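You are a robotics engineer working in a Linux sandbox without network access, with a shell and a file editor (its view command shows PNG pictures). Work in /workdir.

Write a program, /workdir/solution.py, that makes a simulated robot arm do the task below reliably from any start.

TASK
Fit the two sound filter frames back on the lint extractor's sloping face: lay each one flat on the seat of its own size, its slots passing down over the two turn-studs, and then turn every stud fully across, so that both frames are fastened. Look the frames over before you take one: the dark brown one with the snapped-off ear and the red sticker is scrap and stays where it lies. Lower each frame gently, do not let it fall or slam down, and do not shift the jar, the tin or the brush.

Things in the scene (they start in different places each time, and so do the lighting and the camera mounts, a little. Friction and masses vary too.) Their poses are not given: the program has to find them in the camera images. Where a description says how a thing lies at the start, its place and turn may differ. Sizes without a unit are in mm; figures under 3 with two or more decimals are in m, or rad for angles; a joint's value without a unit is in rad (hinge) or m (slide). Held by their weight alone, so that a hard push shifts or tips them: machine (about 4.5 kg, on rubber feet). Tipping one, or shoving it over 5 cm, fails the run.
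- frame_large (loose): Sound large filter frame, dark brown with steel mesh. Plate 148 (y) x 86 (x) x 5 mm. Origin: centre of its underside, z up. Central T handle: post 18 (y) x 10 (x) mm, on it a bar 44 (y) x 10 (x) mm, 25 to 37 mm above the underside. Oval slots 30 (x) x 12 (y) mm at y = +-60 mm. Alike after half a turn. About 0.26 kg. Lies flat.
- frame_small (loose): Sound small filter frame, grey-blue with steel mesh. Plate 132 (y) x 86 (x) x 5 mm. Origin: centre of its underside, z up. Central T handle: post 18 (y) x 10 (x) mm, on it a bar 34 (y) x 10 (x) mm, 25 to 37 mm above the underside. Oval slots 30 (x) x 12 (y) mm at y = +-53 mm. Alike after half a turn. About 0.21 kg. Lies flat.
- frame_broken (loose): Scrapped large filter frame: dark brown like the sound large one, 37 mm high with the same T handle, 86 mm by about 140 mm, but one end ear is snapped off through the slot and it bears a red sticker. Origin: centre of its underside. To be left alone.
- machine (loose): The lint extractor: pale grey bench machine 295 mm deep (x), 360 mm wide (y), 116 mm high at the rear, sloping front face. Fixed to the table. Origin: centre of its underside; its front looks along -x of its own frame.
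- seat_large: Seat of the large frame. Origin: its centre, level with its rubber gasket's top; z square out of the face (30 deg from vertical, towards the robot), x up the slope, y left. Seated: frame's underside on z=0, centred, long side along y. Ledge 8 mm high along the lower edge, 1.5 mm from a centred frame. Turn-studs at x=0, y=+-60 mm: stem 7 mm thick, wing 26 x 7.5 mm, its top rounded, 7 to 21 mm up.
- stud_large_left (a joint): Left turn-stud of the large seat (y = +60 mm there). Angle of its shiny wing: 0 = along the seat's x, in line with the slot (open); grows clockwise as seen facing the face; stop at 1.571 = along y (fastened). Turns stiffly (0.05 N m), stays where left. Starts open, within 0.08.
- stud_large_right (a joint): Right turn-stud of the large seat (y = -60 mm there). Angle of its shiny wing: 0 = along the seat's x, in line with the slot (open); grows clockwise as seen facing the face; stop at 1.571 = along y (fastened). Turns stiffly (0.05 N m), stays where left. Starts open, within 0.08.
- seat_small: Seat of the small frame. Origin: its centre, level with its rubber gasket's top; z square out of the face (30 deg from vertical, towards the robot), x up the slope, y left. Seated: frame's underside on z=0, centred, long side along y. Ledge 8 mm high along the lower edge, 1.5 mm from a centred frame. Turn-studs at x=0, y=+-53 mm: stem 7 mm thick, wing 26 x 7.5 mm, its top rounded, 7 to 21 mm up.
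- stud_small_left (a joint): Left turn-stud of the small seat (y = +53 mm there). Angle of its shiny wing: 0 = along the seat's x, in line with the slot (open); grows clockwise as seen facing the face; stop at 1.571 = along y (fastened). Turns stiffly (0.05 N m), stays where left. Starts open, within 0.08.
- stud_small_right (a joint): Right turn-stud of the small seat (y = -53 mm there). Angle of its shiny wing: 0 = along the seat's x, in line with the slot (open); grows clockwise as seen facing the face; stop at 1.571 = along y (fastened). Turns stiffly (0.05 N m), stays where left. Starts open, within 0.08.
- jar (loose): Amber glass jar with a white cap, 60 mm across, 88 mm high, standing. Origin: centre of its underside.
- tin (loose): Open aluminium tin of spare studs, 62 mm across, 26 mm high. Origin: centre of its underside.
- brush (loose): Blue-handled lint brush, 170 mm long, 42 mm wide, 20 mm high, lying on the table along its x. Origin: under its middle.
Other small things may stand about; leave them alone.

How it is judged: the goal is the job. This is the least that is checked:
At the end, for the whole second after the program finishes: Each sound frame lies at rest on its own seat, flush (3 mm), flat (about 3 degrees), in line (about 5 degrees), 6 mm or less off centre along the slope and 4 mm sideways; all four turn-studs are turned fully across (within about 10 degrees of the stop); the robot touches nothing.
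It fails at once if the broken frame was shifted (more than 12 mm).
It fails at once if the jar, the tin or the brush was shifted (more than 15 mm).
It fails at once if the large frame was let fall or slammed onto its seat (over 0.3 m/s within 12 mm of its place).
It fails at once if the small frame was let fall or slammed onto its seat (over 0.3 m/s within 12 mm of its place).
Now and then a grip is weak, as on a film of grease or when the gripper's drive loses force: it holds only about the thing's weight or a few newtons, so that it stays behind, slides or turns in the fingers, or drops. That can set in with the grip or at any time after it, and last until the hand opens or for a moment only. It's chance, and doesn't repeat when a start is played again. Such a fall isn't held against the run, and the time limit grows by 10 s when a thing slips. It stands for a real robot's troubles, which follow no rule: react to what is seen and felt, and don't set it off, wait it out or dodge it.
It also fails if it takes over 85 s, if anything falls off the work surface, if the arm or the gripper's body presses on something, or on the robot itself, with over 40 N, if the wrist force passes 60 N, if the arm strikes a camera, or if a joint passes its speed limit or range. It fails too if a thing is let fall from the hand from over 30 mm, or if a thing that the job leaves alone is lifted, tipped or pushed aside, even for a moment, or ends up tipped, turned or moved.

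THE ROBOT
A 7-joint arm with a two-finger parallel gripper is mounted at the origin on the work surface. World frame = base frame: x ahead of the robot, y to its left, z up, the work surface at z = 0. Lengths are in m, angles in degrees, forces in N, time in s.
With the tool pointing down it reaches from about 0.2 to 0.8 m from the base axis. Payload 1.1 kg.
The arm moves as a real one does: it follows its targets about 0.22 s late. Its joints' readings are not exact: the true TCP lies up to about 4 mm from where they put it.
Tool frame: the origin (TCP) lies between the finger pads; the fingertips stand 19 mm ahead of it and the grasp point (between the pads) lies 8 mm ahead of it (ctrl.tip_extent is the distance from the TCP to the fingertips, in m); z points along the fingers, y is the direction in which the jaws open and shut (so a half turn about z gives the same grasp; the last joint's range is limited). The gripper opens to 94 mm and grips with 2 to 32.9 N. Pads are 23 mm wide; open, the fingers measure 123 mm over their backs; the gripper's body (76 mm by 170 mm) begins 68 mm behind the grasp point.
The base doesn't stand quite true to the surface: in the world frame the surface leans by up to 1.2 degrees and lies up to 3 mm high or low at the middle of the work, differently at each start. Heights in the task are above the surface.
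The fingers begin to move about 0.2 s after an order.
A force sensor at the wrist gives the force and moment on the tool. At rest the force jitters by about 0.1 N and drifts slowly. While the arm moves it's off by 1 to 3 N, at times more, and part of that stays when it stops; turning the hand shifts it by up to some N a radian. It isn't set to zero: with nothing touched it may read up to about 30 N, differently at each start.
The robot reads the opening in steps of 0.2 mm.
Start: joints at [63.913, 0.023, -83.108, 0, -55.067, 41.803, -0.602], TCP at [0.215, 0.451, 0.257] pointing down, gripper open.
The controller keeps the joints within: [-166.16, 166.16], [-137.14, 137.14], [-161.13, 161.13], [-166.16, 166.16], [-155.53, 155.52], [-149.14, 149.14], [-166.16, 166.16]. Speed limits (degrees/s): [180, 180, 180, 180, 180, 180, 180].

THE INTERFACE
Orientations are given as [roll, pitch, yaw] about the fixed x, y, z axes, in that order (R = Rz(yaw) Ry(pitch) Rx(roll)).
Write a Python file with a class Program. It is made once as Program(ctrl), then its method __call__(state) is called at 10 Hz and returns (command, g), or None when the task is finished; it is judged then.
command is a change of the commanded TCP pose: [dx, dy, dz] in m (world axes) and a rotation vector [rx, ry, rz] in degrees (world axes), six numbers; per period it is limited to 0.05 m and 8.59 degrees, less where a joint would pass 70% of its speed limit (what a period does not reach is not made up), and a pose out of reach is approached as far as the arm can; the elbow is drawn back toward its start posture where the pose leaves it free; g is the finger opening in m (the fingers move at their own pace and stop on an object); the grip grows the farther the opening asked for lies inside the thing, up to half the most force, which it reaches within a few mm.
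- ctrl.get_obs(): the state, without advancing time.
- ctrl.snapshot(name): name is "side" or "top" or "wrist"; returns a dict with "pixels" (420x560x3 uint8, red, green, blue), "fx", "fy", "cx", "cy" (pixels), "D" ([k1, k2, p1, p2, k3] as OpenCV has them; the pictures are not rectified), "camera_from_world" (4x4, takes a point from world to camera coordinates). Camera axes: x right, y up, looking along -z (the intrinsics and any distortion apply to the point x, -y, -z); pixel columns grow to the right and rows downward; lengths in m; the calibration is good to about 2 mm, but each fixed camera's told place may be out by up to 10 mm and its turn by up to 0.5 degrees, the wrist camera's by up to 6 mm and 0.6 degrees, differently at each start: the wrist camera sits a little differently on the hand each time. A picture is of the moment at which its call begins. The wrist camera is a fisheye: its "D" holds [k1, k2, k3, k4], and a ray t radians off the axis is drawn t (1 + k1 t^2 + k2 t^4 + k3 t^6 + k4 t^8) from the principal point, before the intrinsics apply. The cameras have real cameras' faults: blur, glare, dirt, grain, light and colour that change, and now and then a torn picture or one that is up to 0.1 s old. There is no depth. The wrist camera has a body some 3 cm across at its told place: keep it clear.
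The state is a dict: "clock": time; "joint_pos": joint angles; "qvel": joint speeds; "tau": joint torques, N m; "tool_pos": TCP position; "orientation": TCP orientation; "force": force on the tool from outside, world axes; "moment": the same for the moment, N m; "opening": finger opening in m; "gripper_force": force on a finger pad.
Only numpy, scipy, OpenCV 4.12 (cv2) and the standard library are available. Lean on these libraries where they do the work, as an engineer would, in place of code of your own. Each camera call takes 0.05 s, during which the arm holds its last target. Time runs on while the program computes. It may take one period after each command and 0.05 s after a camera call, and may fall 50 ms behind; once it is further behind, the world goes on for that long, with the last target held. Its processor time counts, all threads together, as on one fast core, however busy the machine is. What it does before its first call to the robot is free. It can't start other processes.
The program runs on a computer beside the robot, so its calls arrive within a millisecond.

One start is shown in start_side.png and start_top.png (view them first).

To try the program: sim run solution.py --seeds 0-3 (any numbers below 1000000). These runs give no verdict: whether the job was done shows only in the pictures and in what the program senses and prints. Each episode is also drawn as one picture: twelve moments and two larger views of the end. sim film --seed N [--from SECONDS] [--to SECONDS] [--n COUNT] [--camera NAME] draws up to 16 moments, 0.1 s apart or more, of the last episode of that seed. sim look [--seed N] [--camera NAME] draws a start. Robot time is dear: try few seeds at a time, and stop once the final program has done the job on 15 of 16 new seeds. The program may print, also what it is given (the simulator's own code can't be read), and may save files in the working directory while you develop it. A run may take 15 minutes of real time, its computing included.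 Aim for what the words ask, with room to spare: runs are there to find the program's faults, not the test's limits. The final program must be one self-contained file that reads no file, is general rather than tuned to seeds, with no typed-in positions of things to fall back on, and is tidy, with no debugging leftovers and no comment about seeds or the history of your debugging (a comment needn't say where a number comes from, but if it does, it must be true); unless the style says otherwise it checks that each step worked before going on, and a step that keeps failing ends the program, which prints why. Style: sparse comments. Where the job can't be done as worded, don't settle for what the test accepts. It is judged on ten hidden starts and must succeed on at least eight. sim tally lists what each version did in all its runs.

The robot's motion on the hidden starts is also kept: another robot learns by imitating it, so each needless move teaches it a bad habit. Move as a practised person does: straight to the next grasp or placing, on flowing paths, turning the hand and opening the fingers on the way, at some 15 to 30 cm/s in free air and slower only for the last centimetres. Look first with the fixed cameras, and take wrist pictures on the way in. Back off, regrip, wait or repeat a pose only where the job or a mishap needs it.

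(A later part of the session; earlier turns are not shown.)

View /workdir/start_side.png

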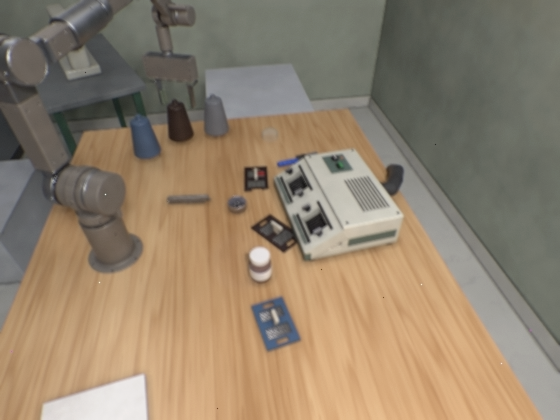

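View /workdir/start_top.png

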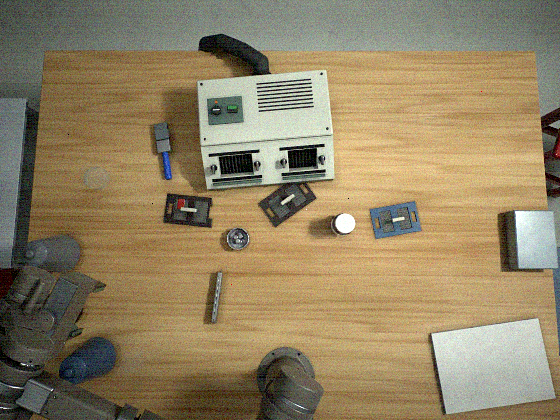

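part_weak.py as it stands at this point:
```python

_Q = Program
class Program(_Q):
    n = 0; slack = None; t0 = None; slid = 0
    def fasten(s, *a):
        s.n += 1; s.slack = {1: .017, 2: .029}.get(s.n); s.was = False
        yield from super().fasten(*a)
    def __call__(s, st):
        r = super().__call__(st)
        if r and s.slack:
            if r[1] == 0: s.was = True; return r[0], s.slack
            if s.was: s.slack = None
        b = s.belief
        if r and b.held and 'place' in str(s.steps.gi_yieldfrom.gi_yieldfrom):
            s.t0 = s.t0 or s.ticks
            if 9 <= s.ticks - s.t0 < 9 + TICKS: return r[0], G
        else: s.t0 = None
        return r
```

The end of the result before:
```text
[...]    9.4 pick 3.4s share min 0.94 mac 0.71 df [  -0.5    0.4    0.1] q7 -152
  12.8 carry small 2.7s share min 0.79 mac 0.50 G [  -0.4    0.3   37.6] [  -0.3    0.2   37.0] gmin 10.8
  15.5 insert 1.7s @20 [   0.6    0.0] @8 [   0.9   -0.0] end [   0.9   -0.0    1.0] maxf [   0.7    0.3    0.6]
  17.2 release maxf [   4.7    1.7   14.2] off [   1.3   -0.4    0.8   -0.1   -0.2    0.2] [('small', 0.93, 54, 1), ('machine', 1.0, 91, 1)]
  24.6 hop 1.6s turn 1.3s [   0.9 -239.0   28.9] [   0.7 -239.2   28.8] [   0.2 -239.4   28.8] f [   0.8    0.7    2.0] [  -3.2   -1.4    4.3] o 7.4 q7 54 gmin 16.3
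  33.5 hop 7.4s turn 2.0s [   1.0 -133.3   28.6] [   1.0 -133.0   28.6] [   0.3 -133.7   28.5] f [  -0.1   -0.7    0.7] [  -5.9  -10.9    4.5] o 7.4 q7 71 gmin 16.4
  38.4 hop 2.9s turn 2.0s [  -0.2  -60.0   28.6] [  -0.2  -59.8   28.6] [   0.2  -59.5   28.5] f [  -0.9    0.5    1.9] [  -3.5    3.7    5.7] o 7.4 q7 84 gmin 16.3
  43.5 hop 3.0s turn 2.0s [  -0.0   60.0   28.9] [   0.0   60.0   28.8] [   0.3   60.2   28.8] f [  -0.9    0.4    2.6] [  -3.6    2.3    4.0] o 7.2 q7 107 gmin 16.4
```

```bash
cd /workdir; (sed 's/> 152 \* DEG/> 95 * DEG/' dev.py; echo "TICKS=5;G=.0100"; sed 's/{1: .017, 2: .029}/{}/' part_weak.py) > weak.py; sim run weak.py --seeds 3-4 | grep -v drawn; python3 summ.py 2; cat solution.py | sed -n '/^def survey/,$p'
```

```text
seed 3: stopped at 42.01 s: the program stopped with an error, or used up its computing time (42.01 s, 2.31 s of it while the program computed)
  peaks (forces smoothed over 0.04 s; joint_speed as a share of its limit): {'wrist_N': 4.77, 'joint_speed': 0.39}
  printed:
    Traceback (most recent call last):
      File "/workdir/weak.py", line 916, in __call__
        r = super().__call__(st)
      File "/workdir/weak.py", line 905, in __call__
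        pickle.dump((s.log, s.pics), s.out); s.out.flush(); s.log = []; s.pics = []
        ~~~~~~~~~~~^^^^^^^^^^^^^^^^^^^^^^^^
    OSError: [Errno 27] File too large
    /workdir/data/run_215611_11615.pkl
    5.7 s: the small frame slipped out of the fingers
    17.5 s: the large frame slipped out of the fingers
    24.4 s: the large frame slipped out of the fingers
    31.1 s: the large frame slipped out of the fingers
    38.0 s: the large frame slipped out of the fingers
seed 4: ran (41.09 s, 7.34 s of it while the program computed)
  peaks (forces smoothed over 0.04 s; joint_speed as a share of its limit): {'wrist_N': 3.78, 'joint_speed': 0.34}
  printed:
    /workdir/data/run_215611_11616.pkl
    5.9 s: the large frame slipped out of the fingers
    22.3 s: the small frame slipped out of the fingers
    29.0 s: the small frame slipped out of the fingers
    37.8 s: stopped, the small frame was not found again with its handle up
2 run
data/run_215611_11615.pkl T 41.9 cpu 0.45
   0.0 pick 5.1s share min 0.79 mac 0.85 df [   0.0   -0.1    0.1] q7 77
   5.1 carry small 0.6s share min 0.99 mac 9.00 G [   0.7    0.1   38.6] [   0.7    0.1   38.6] gmin 5.0
   5.7 find_again 0.6s
   6.3 pick 1.6s share min 0.36 mac 0.91 df [  -0.4   -0.2    0.5] q7 77
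   7.9 carry small 2.5s share min 0.65 mac 0.72 G [  -0.7    0.1   38.0] [  -0.4   -0.2   40.0] gmin 0.8
  10.4 insert 1.9s @20 [   0.4   -0.1] @8 [   1.1    0.3] end [   0.8   -0.2    0.3] maxf [   0.5    0.6    0.6]
  12.2 release maxf [   0.7    2.1    5.2] off [   0.9   -0.5   -0.3   -0.1   -0.1    0.2] [('small', 0.93, 63, 1), ('machine', 0.99, 92, 0)]
  12.5 pick 3.0s share min 0.78 mac 0.96 df [  -0.0   -0.3   -0.0] q7 67
  15.5 carry large 2.0s share min 0.06 mac 0.93 G [   0.4    0.1   37.9] [   0.3    0.0   37.8] gmin 0.0
  17.5 find_again 1.7s
  19.2 pick 3.2s share min 0.21 mac 0.95 df [   0.0    0.2   -0.2] q7 69
  22.4 carry large 2.0s share min 0.09 mac 0.88 G [   0.1   -0.1   38.2] [  -0.0   -0.0   40.2] gmin 0.0
  24.4 find_again 1.6s
  26.0 pick 3.2s share min 0.27 mac 0.93 df [  -0.4    0.0    0.2] q7 71
  29.1 carry large 2.0s share min 0.10 mac 0.86 G [   0.1   -0.0   38.1] [  -0.1   -0.2   41.0] gmin 0.0
  31.1 find_again 1.7s
  32.9 pick 3.1s share min 0.35 mac 0.81 df [   0.5    0.3   -0.1] q7 85
  36.0 carry large 2.0s share min 0.07 mac 0.80 G [   0.4   -0.1   38.2] [   0.3   -0.1   38.3] gmin 0.0
  38.0 find_again 1.9s
  39.9 pick 2.1s share min 0.24 mac 0.77 df [   0.3   -0.9   -0.4] q7 86
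data/run_215611_11616.pkl T 37.8 cpu 1.95
   0.0 pick 3.9s share min 0.95 mac 1.00 df [  -0.1   -0.2   -0.4] q7 -32
   3.9 carry large 2.0s share min 0.11 mac 0.91 G [   0.1    0.3   38.0] [   0.0    0.3   37.7] gmin 0.0
   5.9 find_again 1.8s
   7.7 pick 3.0s share min 0.31 mac 0.94 df [   0.1    0.1    0.1] q7 -58
  10.7 carry large 2.5s share min 0.90 mac 0.91 G [   0.1   -0.0   38.4] [   0.1    0.3   38.4] gmin 1.6
  13.1 insert 1.8s @20 [  -0.1   -0.3] @8 [   0.9   -0.1] end [   0.9   -0.0    0.8] maxf [   0.7    0.9    1.0]
  14.9 release maxf [   1.0    1.2    5.5] off [   1.1    0.3   -0.0   -0.0   -0.1    0.3] [('large', 1.0, 47, 1), ('machine', 0.89, 33, 1)]
  15.2 pick 5.1s share min 0.90 mac 0.83 df [  -0.1    0.3    0.3] q7 65
  20.3 carry small 2.0s share min 0.08 mac 9.00 G [   0.3    0.2   38.2] [   0.2    0.2   38.3] gmin 0.0
  22.3 find_again 1.7s
  23.9 pick 3.1s share min 0.39 mac 0.95 df [  -0.4    0.0    0.2] q7 68
  27.0 carry small 2.0s share min 0.09 mac 0.97 G [   0.4    0.3   38.7] [   0.4    0.3   38.9] gmin 0.0
  29.0 find_again 8.8s
def survey(belief, top):
    """Find the machine and tell the three frames apart in the top picture."""
    camera = belief.camera(top)
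    (_, machine), = search_plane(top, camera, pose((0, 0, SEAT_HEIGHT)), ((0.35, 1.05), (-0.5, 0.5)),
                                 np.concatenate([MACHINE_EDGES, LID_OUTLINE]), NOT_WOOD,
                                 [spin(a * DEG) for a in range(-24, 25, 2)], 1)
    belief.reset("machine", machine, sigmas((4, 4, 0.7), (0.1, 0.1, 1.5)), "table")
    if not belief.observe(top, "machine", 0.0):
        return "the machine was not found"
    spots = [(score, name, T) for name in SIZES for score, T in
             search_plane(top, camera, np.eye(4), BENCH, FRAME_EDGES[name], WOOD, FLAT, 5)
             if not under_machine(belief, T)]
    frames = []
    for score, name, T in sorted(spots, key=lambda spot: -spot[0]):
        if len(frames) < 3 and all(norm(T[:3, 3] - other[:3, 3]) > 0.08 for other in frames):
            frames.append(T)
    if len(frames) < 3:
        return "three frames were not found"
    red, blue = np.array([colours(top, camera, T) for T in frames]).T
    broken = np.argmax(red)
    large, small = [i for i in np.argsort(blue) if i != broken]
    if red[broken] < 1.5 * max(red[large], red[small]):
        return "the scrap frame could not be told from the sound ones"
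    belief.scrap = frames[broken]
    for name, i in (("large", large), ("small", small)):
        own = [T for _, size, T in spots if size == name and norm(T[:3, 3] - frames[i][:3, 3]) < 0.02]
        belief.reset(name, own[0] if own else frames[i], ON_TABLE, "table")
        if not belief.observe(top, name, 0.0):
            return f"the {name} frame was not seen clearly"
    for name in belief.known:
        belief.loosen(name, sigmas((1.5, 1.5, 0.3), (0.05, 0.05, 0.3)))
    return None


def under_machine(belief, T):
    x, y, _ = apply(inv(belief.T["machine"]), T[:3, 3])
    return x > -60 * MM and abs(y) < 200 * MM


def is_scrap(belief, shot, T):
    return colours(shot, belief.camera(shot), T)[0] > 0.12


def handle_contrast(belief, shot, T):
    """How much brighter the handle's bar is than what lies beside it; about zero if the frame is upside down."""
    points = np.array([(x, y, 35) for x in (-17, 0, 17) for y in range(-13, 14, 2)]) * MM
    uv = shot.project(belief.camera(shot), apply(T, points)).reshape(3, -1, 2)
    left, bar, right = sample(shot.channel(RED), uv)
    return float(np.median((bar - np.maximum(left, right)) / (bar + 10)))


def try_pose(belief, shot, name, T, sigma, opening):
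    """Fit a loose frame starting from a guess; returns the share of its edges that match, and its pose."""
    trial = copy.deepcopy(belief)
    for scale in (1, 0.4):
        trial.reset(name, T, sigma * scale, "machine")
        fit = trial.fit(shot, name, opening)
        if fit.count < 30:
            return 0.0, T
        T = fit.poses[name]
    return fit.share, T


def search_fallen(belief, shot, name, near, opening):
    """Look for a dropped frame lying on the table, on the machine, or propped up on something."""
    camera, machine, edges = belief.camera(shot), belief.T["machine"], FRAME_EDGES[name]
    others = [belief.scrap] + [belief.T[other] for other in SIZES if other != name]

    def spots(plane, centre, reach, stances, count):
        x, y, _ = apply(inv(plane), centre)
        extent = (x - reach, x + reach), (y - reach, y + reach)
        return search_plane(shot, camera, plane, extent, edges, WOOD, stances, count)

    def new(T):
        return all(norm(T[:3, 3] - other[:3, 3]) > 25 * MM for other in others)

    def best(guesses):
        fits = [try_pose(belief, shot, name, T, sigmas((4, 4, 8), (7, 7, 4)), opening) for _, T in guesses]
        fits = [(share, T) for share, T in fits if new(T) and handle_contrast(belief, shot, T) > 0.06]
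        return max(fits, key=lambda fit: fit[0], default=(0.0, None))

    table, face = above(machine, -SEAT_HEIGHT), above(machine @ FACE, 10 * MM)
    guesses = [spot for plane in (table, face, above(machine, 45 * MM)) for spot in spots(plane, near, 0.22, FLAT, 4)]
    guesses = sorted((spot for spot in guesses if new(spot[1])), key=lambda spot: -spot[0])[:5]
    share, T = best(guesses)
    if share < 0.8:
        propped = [pose((0, 0, 0.06 * np.sin(tilt))) @ spin(side) @ pose(rotvec=(0, tilt, 0)) @ spin(yaw)
                   for tilt in (20 * DEG, 38 * DEG) for side in np.arange(0, 360, 45) * DEG
                   for yaw in np.arange(0, 180, 10) * DEG]
        guesses = [spots(table, guess[:3, 3], 0.13, propped, 1)[0] for _, guess in guesses[:3]]
        share, T = max((share, T), best(guesses), key=lambda fit: fit[0])
    return T if share > 0.62 else None


PERIOD, TURN_RATE, FREE_SPEED = 0.1, 75 * DEG, 0.28
FINGERS_DOWN = pose(rotvec=(np.pi, 0, 0))
TIP, HANDLE, HANDLE_MIDDLE, WING = 19 * MM, 10 * MM, 31 * MM, 7.5 * MM
OPEN_FOR_HANDLE, OPEN_FOR_WING = 36 * MM, 23 * MM
GRIP_HEIGHT, STUD_GRIP_HEIGHT, CARRY_HEIGHT = 19 * MM, 9.5 * MM, 125 * MM
FIRM_GRIP, OVERLOAD = 9.0, 35.0
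# At the start the arm hangs this far short of its target.
START_SAG = np.array([0.25 * MM, 0.4 * MM, 0.8 * MM, 0.09 * DEG, -0.05 * DEG, 0])


class Mishap(Exception):
    pass


def to_vector(T):
    """Position, lean and yaw of the tool; the yaw is unwrapped over the last joint's range."""
    axis = np.cross((0, 0, 1), -T[:3, 2])
    lean = axis * np.arctan2(norm(axis), -T[2, 2]) / max(norm(axis), 1e-9)
    upright = pose(rotvec=-lean) @ T
    bearing = np.arctan2(T[1, 3], T[0, 3])
    return np.r_[T[:3, 3], lean[:2], bearing - (bearing - np.arctan2(upright[1, 0], upright[0, 0])) % (2 * np.pi)]


def to_pose(v):
    return pose(v[:3], (v[3], v[4], 0)) @ spin(v[5]) @ FINGERS_DOWN


def raised(T, z):
    return pose((0, 0, max(z - T[2, 3], 0))) @ T


def body_clear(tool):
    """Whether the gripper's body is clear of machine and table, for a tool pose in the machine's frame."""
    corners = np.array([(x, y, -60) for x in (-38, 38) for y in (-85, -45, 0, 45, 85)]) * MM
    x, y, z = apply(tool, corners).T / MM
    return np.all(z > np.where((x > -60) & (abs(y) < 185), np.minimum(x * np.tan(30 * DEG) + 15, 55), -55))


def fixed(T, speed):
    return (lambda: T), speed


class Program:
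    def __init__(self, ctrl):
        self.ctrl = ctrl
        self.steps = self.job()
        self.states = deque(maxlen=4)
        self.belief = self.shot = self.aim = self.commanded = self.load_share = None
        self.opening = OPEN_FOR_HANDLE
        self.ticks = self.last_look = 0

    def __call__(self, state):
        self.state, self.tool = state, tool_pose(state)
        self.states.append(state)
        self.ticks += 1
        if self.aim is None:
            self.commanded = moved(self.tool, START_SAG)
            self.aim = to_vector(self.commanded)
        try:
            return next(self.steps, None)
        except Failure as reason:
            self.report(f"stopped, {reason}")
            return None

    def report(self, text):
        print(f"{self.state['clock']:.1f} s: {text}")

    # Motion

    def command(self, aim=None):
        if aim is not None:
            self.aim = aim
        step = difference(to_pose(self.aim), self.commanded)
        step /= max(1, norm(step[:3]) / 0.04, norm(step[3:]) / (8.3 * DEG))
        self.commanded = moved(self.commanded, step)
        return np.r_[step[:3], step[3:] / DEG], self.opening

    def aim_at(self, T):
        return to_vector(self.belief.told_tool(T))

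    def true_aim(self):
        return self.belief.true_tool(to_pose(self.aim))

    def path(self, legs, ramp=0.4):
        """Aims along (goal function, speed) legs with rounded corners, following the goals as they are refined."""
        def goals():
            return np.array([self.aim_at(goal()) for goal, _ in legs])

        points = np.vstack([self.aim, goals()])
        times = np.array([max(norm(d[:3]) / speed, norm(d[3:]) / TURN_RATE, 1e-3)
                          for d, (_, speed) in zip(np.diff(points, axis=0), legs)])
        starts = np.cumsum(times) - times
        for t in np.arange(PERIOD, times.sum() + ramp + PERIOD / 2, PERIOD):
            points[1:] += 0.6 * (goals() - points[1:])
            window = t - ramp * (np.arange(16) + 0.5) / 16
            done = np.clip((window[:, None] - starts) / times, 0, 1).mean(0)
            yield points[0] + done @ np.diff(points, axis=0)

    def move(self, legs, watch=(), every=3, ramp=0.4):
        free = self.state["force"]
        for aim in self.path(legs, ramp):
            if norm(self.state["force"] - free) > OVERLOAD:
                raise Failure("the hand ran into something")
            if watch and self.look_due(every):
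                self.look(watch)
            yield self.command(aim)

    def line_up(self, goal, across, along):
        """Hold the goal until the hand is within the given distances of it."""
        for tick in range(40):
            self.aim = self.aim_at(goal())
            error = difference(self.tool, to_pose(self.aim))
            shift = error[:3] @ self.tool[:3, :3]
            if norm(shift[:2]) < across and abs(shift[2]) < along and norm(error[3:]) < 1.5 * DEG:
                return
            if tick == 14:
                self.commanded = self.tool  # part of an earlier step was cut off by a speed limit
            yield self.command()
        raise Failure("the hand does not reach its goal")

    def set_fingers(self, opening):
        """Open or close, and wait until the fingers have arrived or stopped on something."""
        self.opening = opening
        for tick in range(12):
            yield self.command()
            now, before = self.state["opening"], self.states[-2]["opening"]
            if opening > 0:
                done = now > opening - 5 * MM
            else:
                done = self.state["gripper_force"] > FIRM_GRIP or (tick >= 4 and abs(now - before) < 0.3 * MM)
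            if done and tick >= 2:
                return

    # Sensing

    def shoot(self, camera):
        state = self.ctrl.get_obs()
        earlier = [s for s in self.states if s["clock"] < state["clock"] - 0.04]
        tool, twist = tool_pose(state), np.zeros(6)
        if earlier:
            twist = difference(tool, tool_pose(earlier[-1])) / (state["clock"] - earlier[-1]["clock"])
        shot = Shot(self.ctrl.snapshot(camera), tool, twist)
        if self.belief:
            self.belief.follow(tool)
        return shot

    def look_due(self, every):
        return self.ticks - self.last_look >= every

    def look(self, names):
        self.last_look, self.shot = self.ticks, self.shoot("wrist")
        return [name for name in names if self.belief.observe(self.shot, name, self.state["opening"])]

    def watch_load(self, name, every):
        """Keep track of the frame in the fingers and of the machine beyond it."""
        belief, opening = self.belief, self.state["opening"]
        if opening < HANDLE / 2:
            raise Mishap(f"the {name} frame slipped out of the fingers")
        if not every or not self.look_due(every):
            return
        belief.loosen(name, sigmas((0.2, 0.1, 0.1), (0.1, 0.2, 0.1)))
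        before = self.load_share
        self.look(())
        fit = belief.fit(self.shot, name, opening)
        if fit.share < before - 0.15 or fit.surprise > 10:
            trial = copy.deepcopy(belief)
            trial.loosen(name, sigmas((3, 0.3, 5), (0.5, 5, 0.5)))
            loose = trial.fit(self.shot, name, opening)
            if loose.share > fit.share + 0.1 or fit.surprise > 10:
                fit = loose
        if belief.accept(fit):
            self.load_share = fit.share
        belief.observe(self.shot, "machine", opening)

    def on_seat(self, name):
        """Offset of a frame from its seat: shift, then rotation vector, in the seat's axes."""
        T = inv(self.belief.seat(name)) @ self.belief.world(name, self.tool)
        return difference(T if T[0, 0] > 0 else T @ spin(np.pi), np.eye(4))

    def seated(self, name):
        offset = self.on_seat(name)
        return np.all(abs(offset) < sigmas((5.5, 3.5, 4), (2.5, 2.5, 4)))

    # The job

    def job(self):
        yield from self.look_over()
        order = sorted(SIZES, key=lambda name: norm(self.belief.T[name][:3, 3] - self.tool[:3, 3]))
        for name in order:
            yield from self.fit_frame(name)
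        studs = [(name, side) for name in ("large", "small") for side in (1, -1)]
        for i, (name, side) in enumerate(studs if order[-1] == "large" else studs[::-1]):
            yield from self.fasten(name, side, WING_TOP + 12 * MM if i == 2 else HANDLE_TOP + 10 * MM)
        yield from self.move([fixed(above(self.true_aim(), -60 * MM), 0.15)])
        self.report("both frames are seated and fastened")

    def look_over(self):
        for _ in range(5):
            wrist, top = self.shoot("wrist"), self.shoot("top")
            self.belief = Belief(top, wrist)
            calibrated = self.belief.observe(wrist, "hand", self.state["opening"])
            trouble = survey(self.belief, top)
            if calibrated and not trouble:
                return
            yield np.zeros(6), self.state["opening"]
        if trouble:
            raise Failure(trouble)

    def fit_frame(self, name):
        for _ in range(5):
            lay = self.belief.T[name]
            try:
                yield from self.pick(name)
                felt = yield from self.place(name)
                yield from self.release(name, felt)
            except Mishap as what:
                self.report(what)
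                yield from self.find_again(name, lay)
            if self.seated(name):
                return
        raise Failure(f"the {name} frame could not be seated")

    def pick(self, name):
        belief = self.belief

        def grasp(height):
            handle = above(belief.T[name], HANDLE_MIDDLE)
            tilt = to_vector(handle @ FINGERS_DOWN)[3:5]
            handle = moved(handle, np.r_[0, 0, 0, -upright * tilt, 0])
            return above(handle, GRIP_HEIGHT + TIP - HANDLE_MIDDLE + height) @ spin(turn) @ FINGERS_DOWN

        def cost(angle):
            v = to_vector(belief.T[name] @ spin(angle) @ FINGERS_DOWN)
            last_joint = np.arctan2(v[1], v[0]) - np.pi - v[5]
            return abs(v[5] - self.aim[5]) + 10 * (abs(last_joint) > 152 * DEG)

        turn = min((-np.pi / 2, np.pi / 2), key=cost)
        for upright in (0.0, 0.3, 0.6, 1.0):
            if body_clear(inv(belief.T["machine"]) @ grasp(0)):
                break
        else:
            raise Failure(f"the {name} frame lies where the hand cannot take it")
        here, legs = self.true_aim(), []
        away = difference(here, grasp(0))
        if norm(away[:3] @ here[:3, :2]) > 8 * MM or norm(away[3:]) > 10 * DEG:
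            if here[2, 3] < 0.15:
                legs.append(fixed(raised(above(here, -45 * MM), 0.145), 0.16))
            legs.append((lambda: raised(grasp(0.105), 0.135), FREE_SPEED))
        if legs or norm(away[:3]) > 35 * MM:
            legs.append((lambda: grasp(0.025), 0.17))
        self.opening, red, free = OPEN_FOR_HANDLE, [], self.state["force"]
        for aim in self.path(legs + [(lambda: grasp(0), 0.07)]):
            if self.look_due(3) and name in self.look((name, "machine")):
                red.append(is_scrap(belief, self.shot, belief.T[name]))
            left = norm(self.tool[:3, 3] - grasp(0)[:3, 3])
            if red[-3:] == [True] * 3:
                raise Failure(f"the frame taken for the {name} one bears the red sticker")
            if left > 70 * MM:
                free = self.state["force"]
            elif len(legs) > 1 and not red:
                raise Mishap(f"the {name} frame is not where it lay")
            elif norm(self.state["force"] - free) > 15:
                raise Mishap(f"the fingers struck something on the way to the {name} frame")
            yield self.command(aim)
        yield from self.line_up(lambda: grasp(0), 2.5 * MM, 7 * MM)
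        yield from self.set_fingers(0.0)
        if self.state["gripper_force"] < FIRM_GRIP or abs(self.state["opening"] - HANDLE) > 3 * MM:
            yield from self.set_fingers(OPEN_FOR_HANDLE)
            yield from self.set_fingers(0.0)
        if abs(self.state["opening"] - HANDLE) > 3 * MM:
            raise Mishap(f"the {name} frame's handle was missed")
        x, _, z = apply(inv(belief.true_tool(self.tool)) @ belief.T[name], np.array([0, 0, HANDLE_MIDDLE]))
        belief.held, self.load_share = name, 0.9
        belief.reset(name, pose((x, 0, z + HANDLE_MIDDLE)) @ FINGERS_DOWN @ spin(-turn),
                     sigmas((1.2, 0.5, 0.8), (0.4, 0.8, 0.4)))

    def over_seat(self, name, height, shift=(0, 0)):
        """Tool pose that holds the frame square above its seat."""
        seat = self.belief.seat(name)
        facing = 0 if seat[:3, 0] @ self.belief.world(name, self.tool)[:3, 0] > 0 else np.pi
        return seat @ pose((*shift, height), (0, 0, facing)) @ inv(self.belief.T[name])

    def place(self, name):
        """Carry the frame over and lower it until it rests; returns whether the seat was felt."""
        start, axes, nudge = self.true_aim(), self.belief.seat(name)[:3, :3], np.zeros(2)

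        def at(height, up_slope=0.0):
            return lambda: self.over_seat(name, height * MM, nudge + (up_slope * MM, 0))

        # Joints stick for a moment when they reverse, so the descent is unbroken and keeps heading up the slope.
        descent = [(at(29, 0.2), 0.05), (at(12, 1), 0.026), (at(4, 1), 0.022), (at(-4, 0.6), 0.007)]
        if norm(self.on_seat(name)[:3]) < 40 * MM:
            legs = [fixed(above(start, -30 * MM), 0.08), (at(48, -4), 0.08)]
        else:
            legs = [fixed(raised(above(start, -50 * MM), CARRY_HEIGHT + GRIP_HEIGHT + TIP), 0.2),
                    (at(82, -14), 0.25), (at(45, -4.5), 0.11)]
        for _ in range(4):
            free, felt = deque(maxlen=3), False
            for aim in self.path(legs + descent):
                offset = self.on_seat(name)
                height, near = offset[2], norm(offset[:2]) < 12 * MM
                if near and height > WING_TOP + 3 * MM:
                    free.append(self.state["force"])
                elif near and free:
                    push = (self.state["force"] - np.median(free, axis=0)) @ axes
                    felt = push[2] > (2.5 if height < 2.5 * MM else 6)
                    if felt:
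                        break
                self.watch_load(name, None if near and free and height < 12 * MM else 3)
                yield self.command(aim)
            self.watch_load(name, None)
            self.aim = to_vector(above(self.tool, -0.7 * MM))
            if not felt or height < 4.3 * MM:
                return felt
            self.report(f"the {name} frame caught {height / MM:.0f} mm above its seat")
            nudge += (0.6 * MM, 0) if height < 11 * MM else MM * push[:2] / max(norm(push[:2]), 1.0)
            legs = [(at(27), 0.06), (at(45, -4), 0.06)]
        raise Failure(f"the {name} frame does not pass over its studs")

    def release(self, name, felt):
        belief = self.belief
        yield from self.set_fingers(OPEN_FOR_WING)
        T, belief.held = belief.world(name, self.tool), None
        belief.reset(name, T, sigmas((1.5, 1.5, 0.8), 0.6), "machine")
        for _ in range(3):
            if name in self.look((name, "machine")):
                return
            yield self.command()
        if not felt:
            raise Mishap(f"the {name} frame is neither felt nor seen on its seat")

    def find_again(self, name, lay):
        """Stop, then look for the frame: where it lay, on its seat, and else around where it was lost."""
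        belief = self.belief
        lost, belief.held = belief.world(name, self.tool), None
        belief.T[name] = lost
        self.opening = OPEN_FOR_HANDLE
        ahead = max((self.aim[:3] - self.tool[:3, 3]) @ self.tool[:3, 2], 0)
        self.aim[:3] -= (ahead + 12 * MM) * self.tool[:3, 2]
        for _ in range(6):
            yield self.command()
        self.look(())
        share, T = max((try_pose(belief, self.shot, name, guess, sigmas((3, 3, 1.5), (1.5, 1.5, 2)), OPEN_FOR_HANDLE)
                        for guess in (lay, belief.seat(name))), key=lambda fit: fit[0])
        if share < 0.75:
            yaw = spin(self.aim[5]) @ FINGERS_DOWN
            for back in (0.10, 0.22, -0.03):
                view = pose((lost[0, 3] - 0.02, lost[1, 3], 0.24)) @ yaw @ pose((back, 0, 0))
                yield from self.move([fixed(raised(self.true_aim(), 0.17), 0.2), fixed(view, 0.22)])
                for _ in range(3):
                    yield self.command()
                self.look(())
                T = search_fallen(belief, self.shot, name, lost[:3, 3], OPEN_FOR_HANDLE)
                if T is not None:
                    break
            else:
                raise Failure(f"the {name} frame was not found again with its handle up")
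        belief.reset(name, T, sigmas((2, 2, 3), (2.5, 2.5, 1.5)), "machine")
        belief.observe(self.shot, name, OPEN_FOR_HANDLE)

    def fasten(self, name, side, clear):
        belief = self.belief

        def at_stud(height, angle):
            stud = pose((0, side * SIZES[name].stud_y * MM, height + TIP), (0, 0, np.pi - angle))
            return lambda: belief.seat(name) @ stud @ FINGERS_DOWN

        here, self.opening = self.true_aim(), OPEN_FOR_WING
        tips = apply(inv(belief.seat(name)), here[:3, 3])[2] - TIP
        yield from self.move([fixed(above(here, min(tips - clear, 0)), 0.12), (at_stud(clear, 0), 0.2),
                              (at_stud(WING_TOP, 0), 0.09), (at_stud(STUD_GRIP_HEIGHT, 0), 0.05)],
                             ("machine",), every=5, ramp=0.3)
        angle, normal = 0.0, belief.seat(name)[:3, 2]
        for _ in range(4):
            yield from self.line_up(at_stud(STUD_GRIP_HEIGHT, angle), 1.2 * MM, 3 * MM)
            free = self.state["force"]
            yield from self.set_fingers(0.0)
            if self.state["opening"] < WING / 2:
                raise Failure(f"a stud of the {name} seat is not between the fingers")
            turn = list(self.path([(at_stud(STUD_GRIP_HEIGHT, 90 * DEG), 0.05)], ramp=0.3))
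            for aim in turn + turn[-1:] * 2:
                give = np.clip(0.05 * (self.state["force"] - free) @ normal, -1.5, 1.5) * MM
                yield self.command(aim + np.r_[give * normal, 0, 0, 0])
            # A wing that lags behind the jaws holds them apart.
            gap = self.state["opening"] - WING
            if abs(gap) < 1.2 * MM:
                yield from self.set_fingers(OPEN_FOR_WING)
                return
            self.report(f"a stud of the {name} seat stayed behind")
            angle = max(90 * DEG - 1.2 * np.arcsin(np.clip(gap / (19 * MM), 0, 1)), 0)
            yield from self.set_fingers(31 * MM)
            yield from self.move([(at_stud(STUD_GRIP_HEIGHT, angle), 0.05)], ramp=0.3)
        raise Failure(f"a stud of the {name} seat could not be turned")
```

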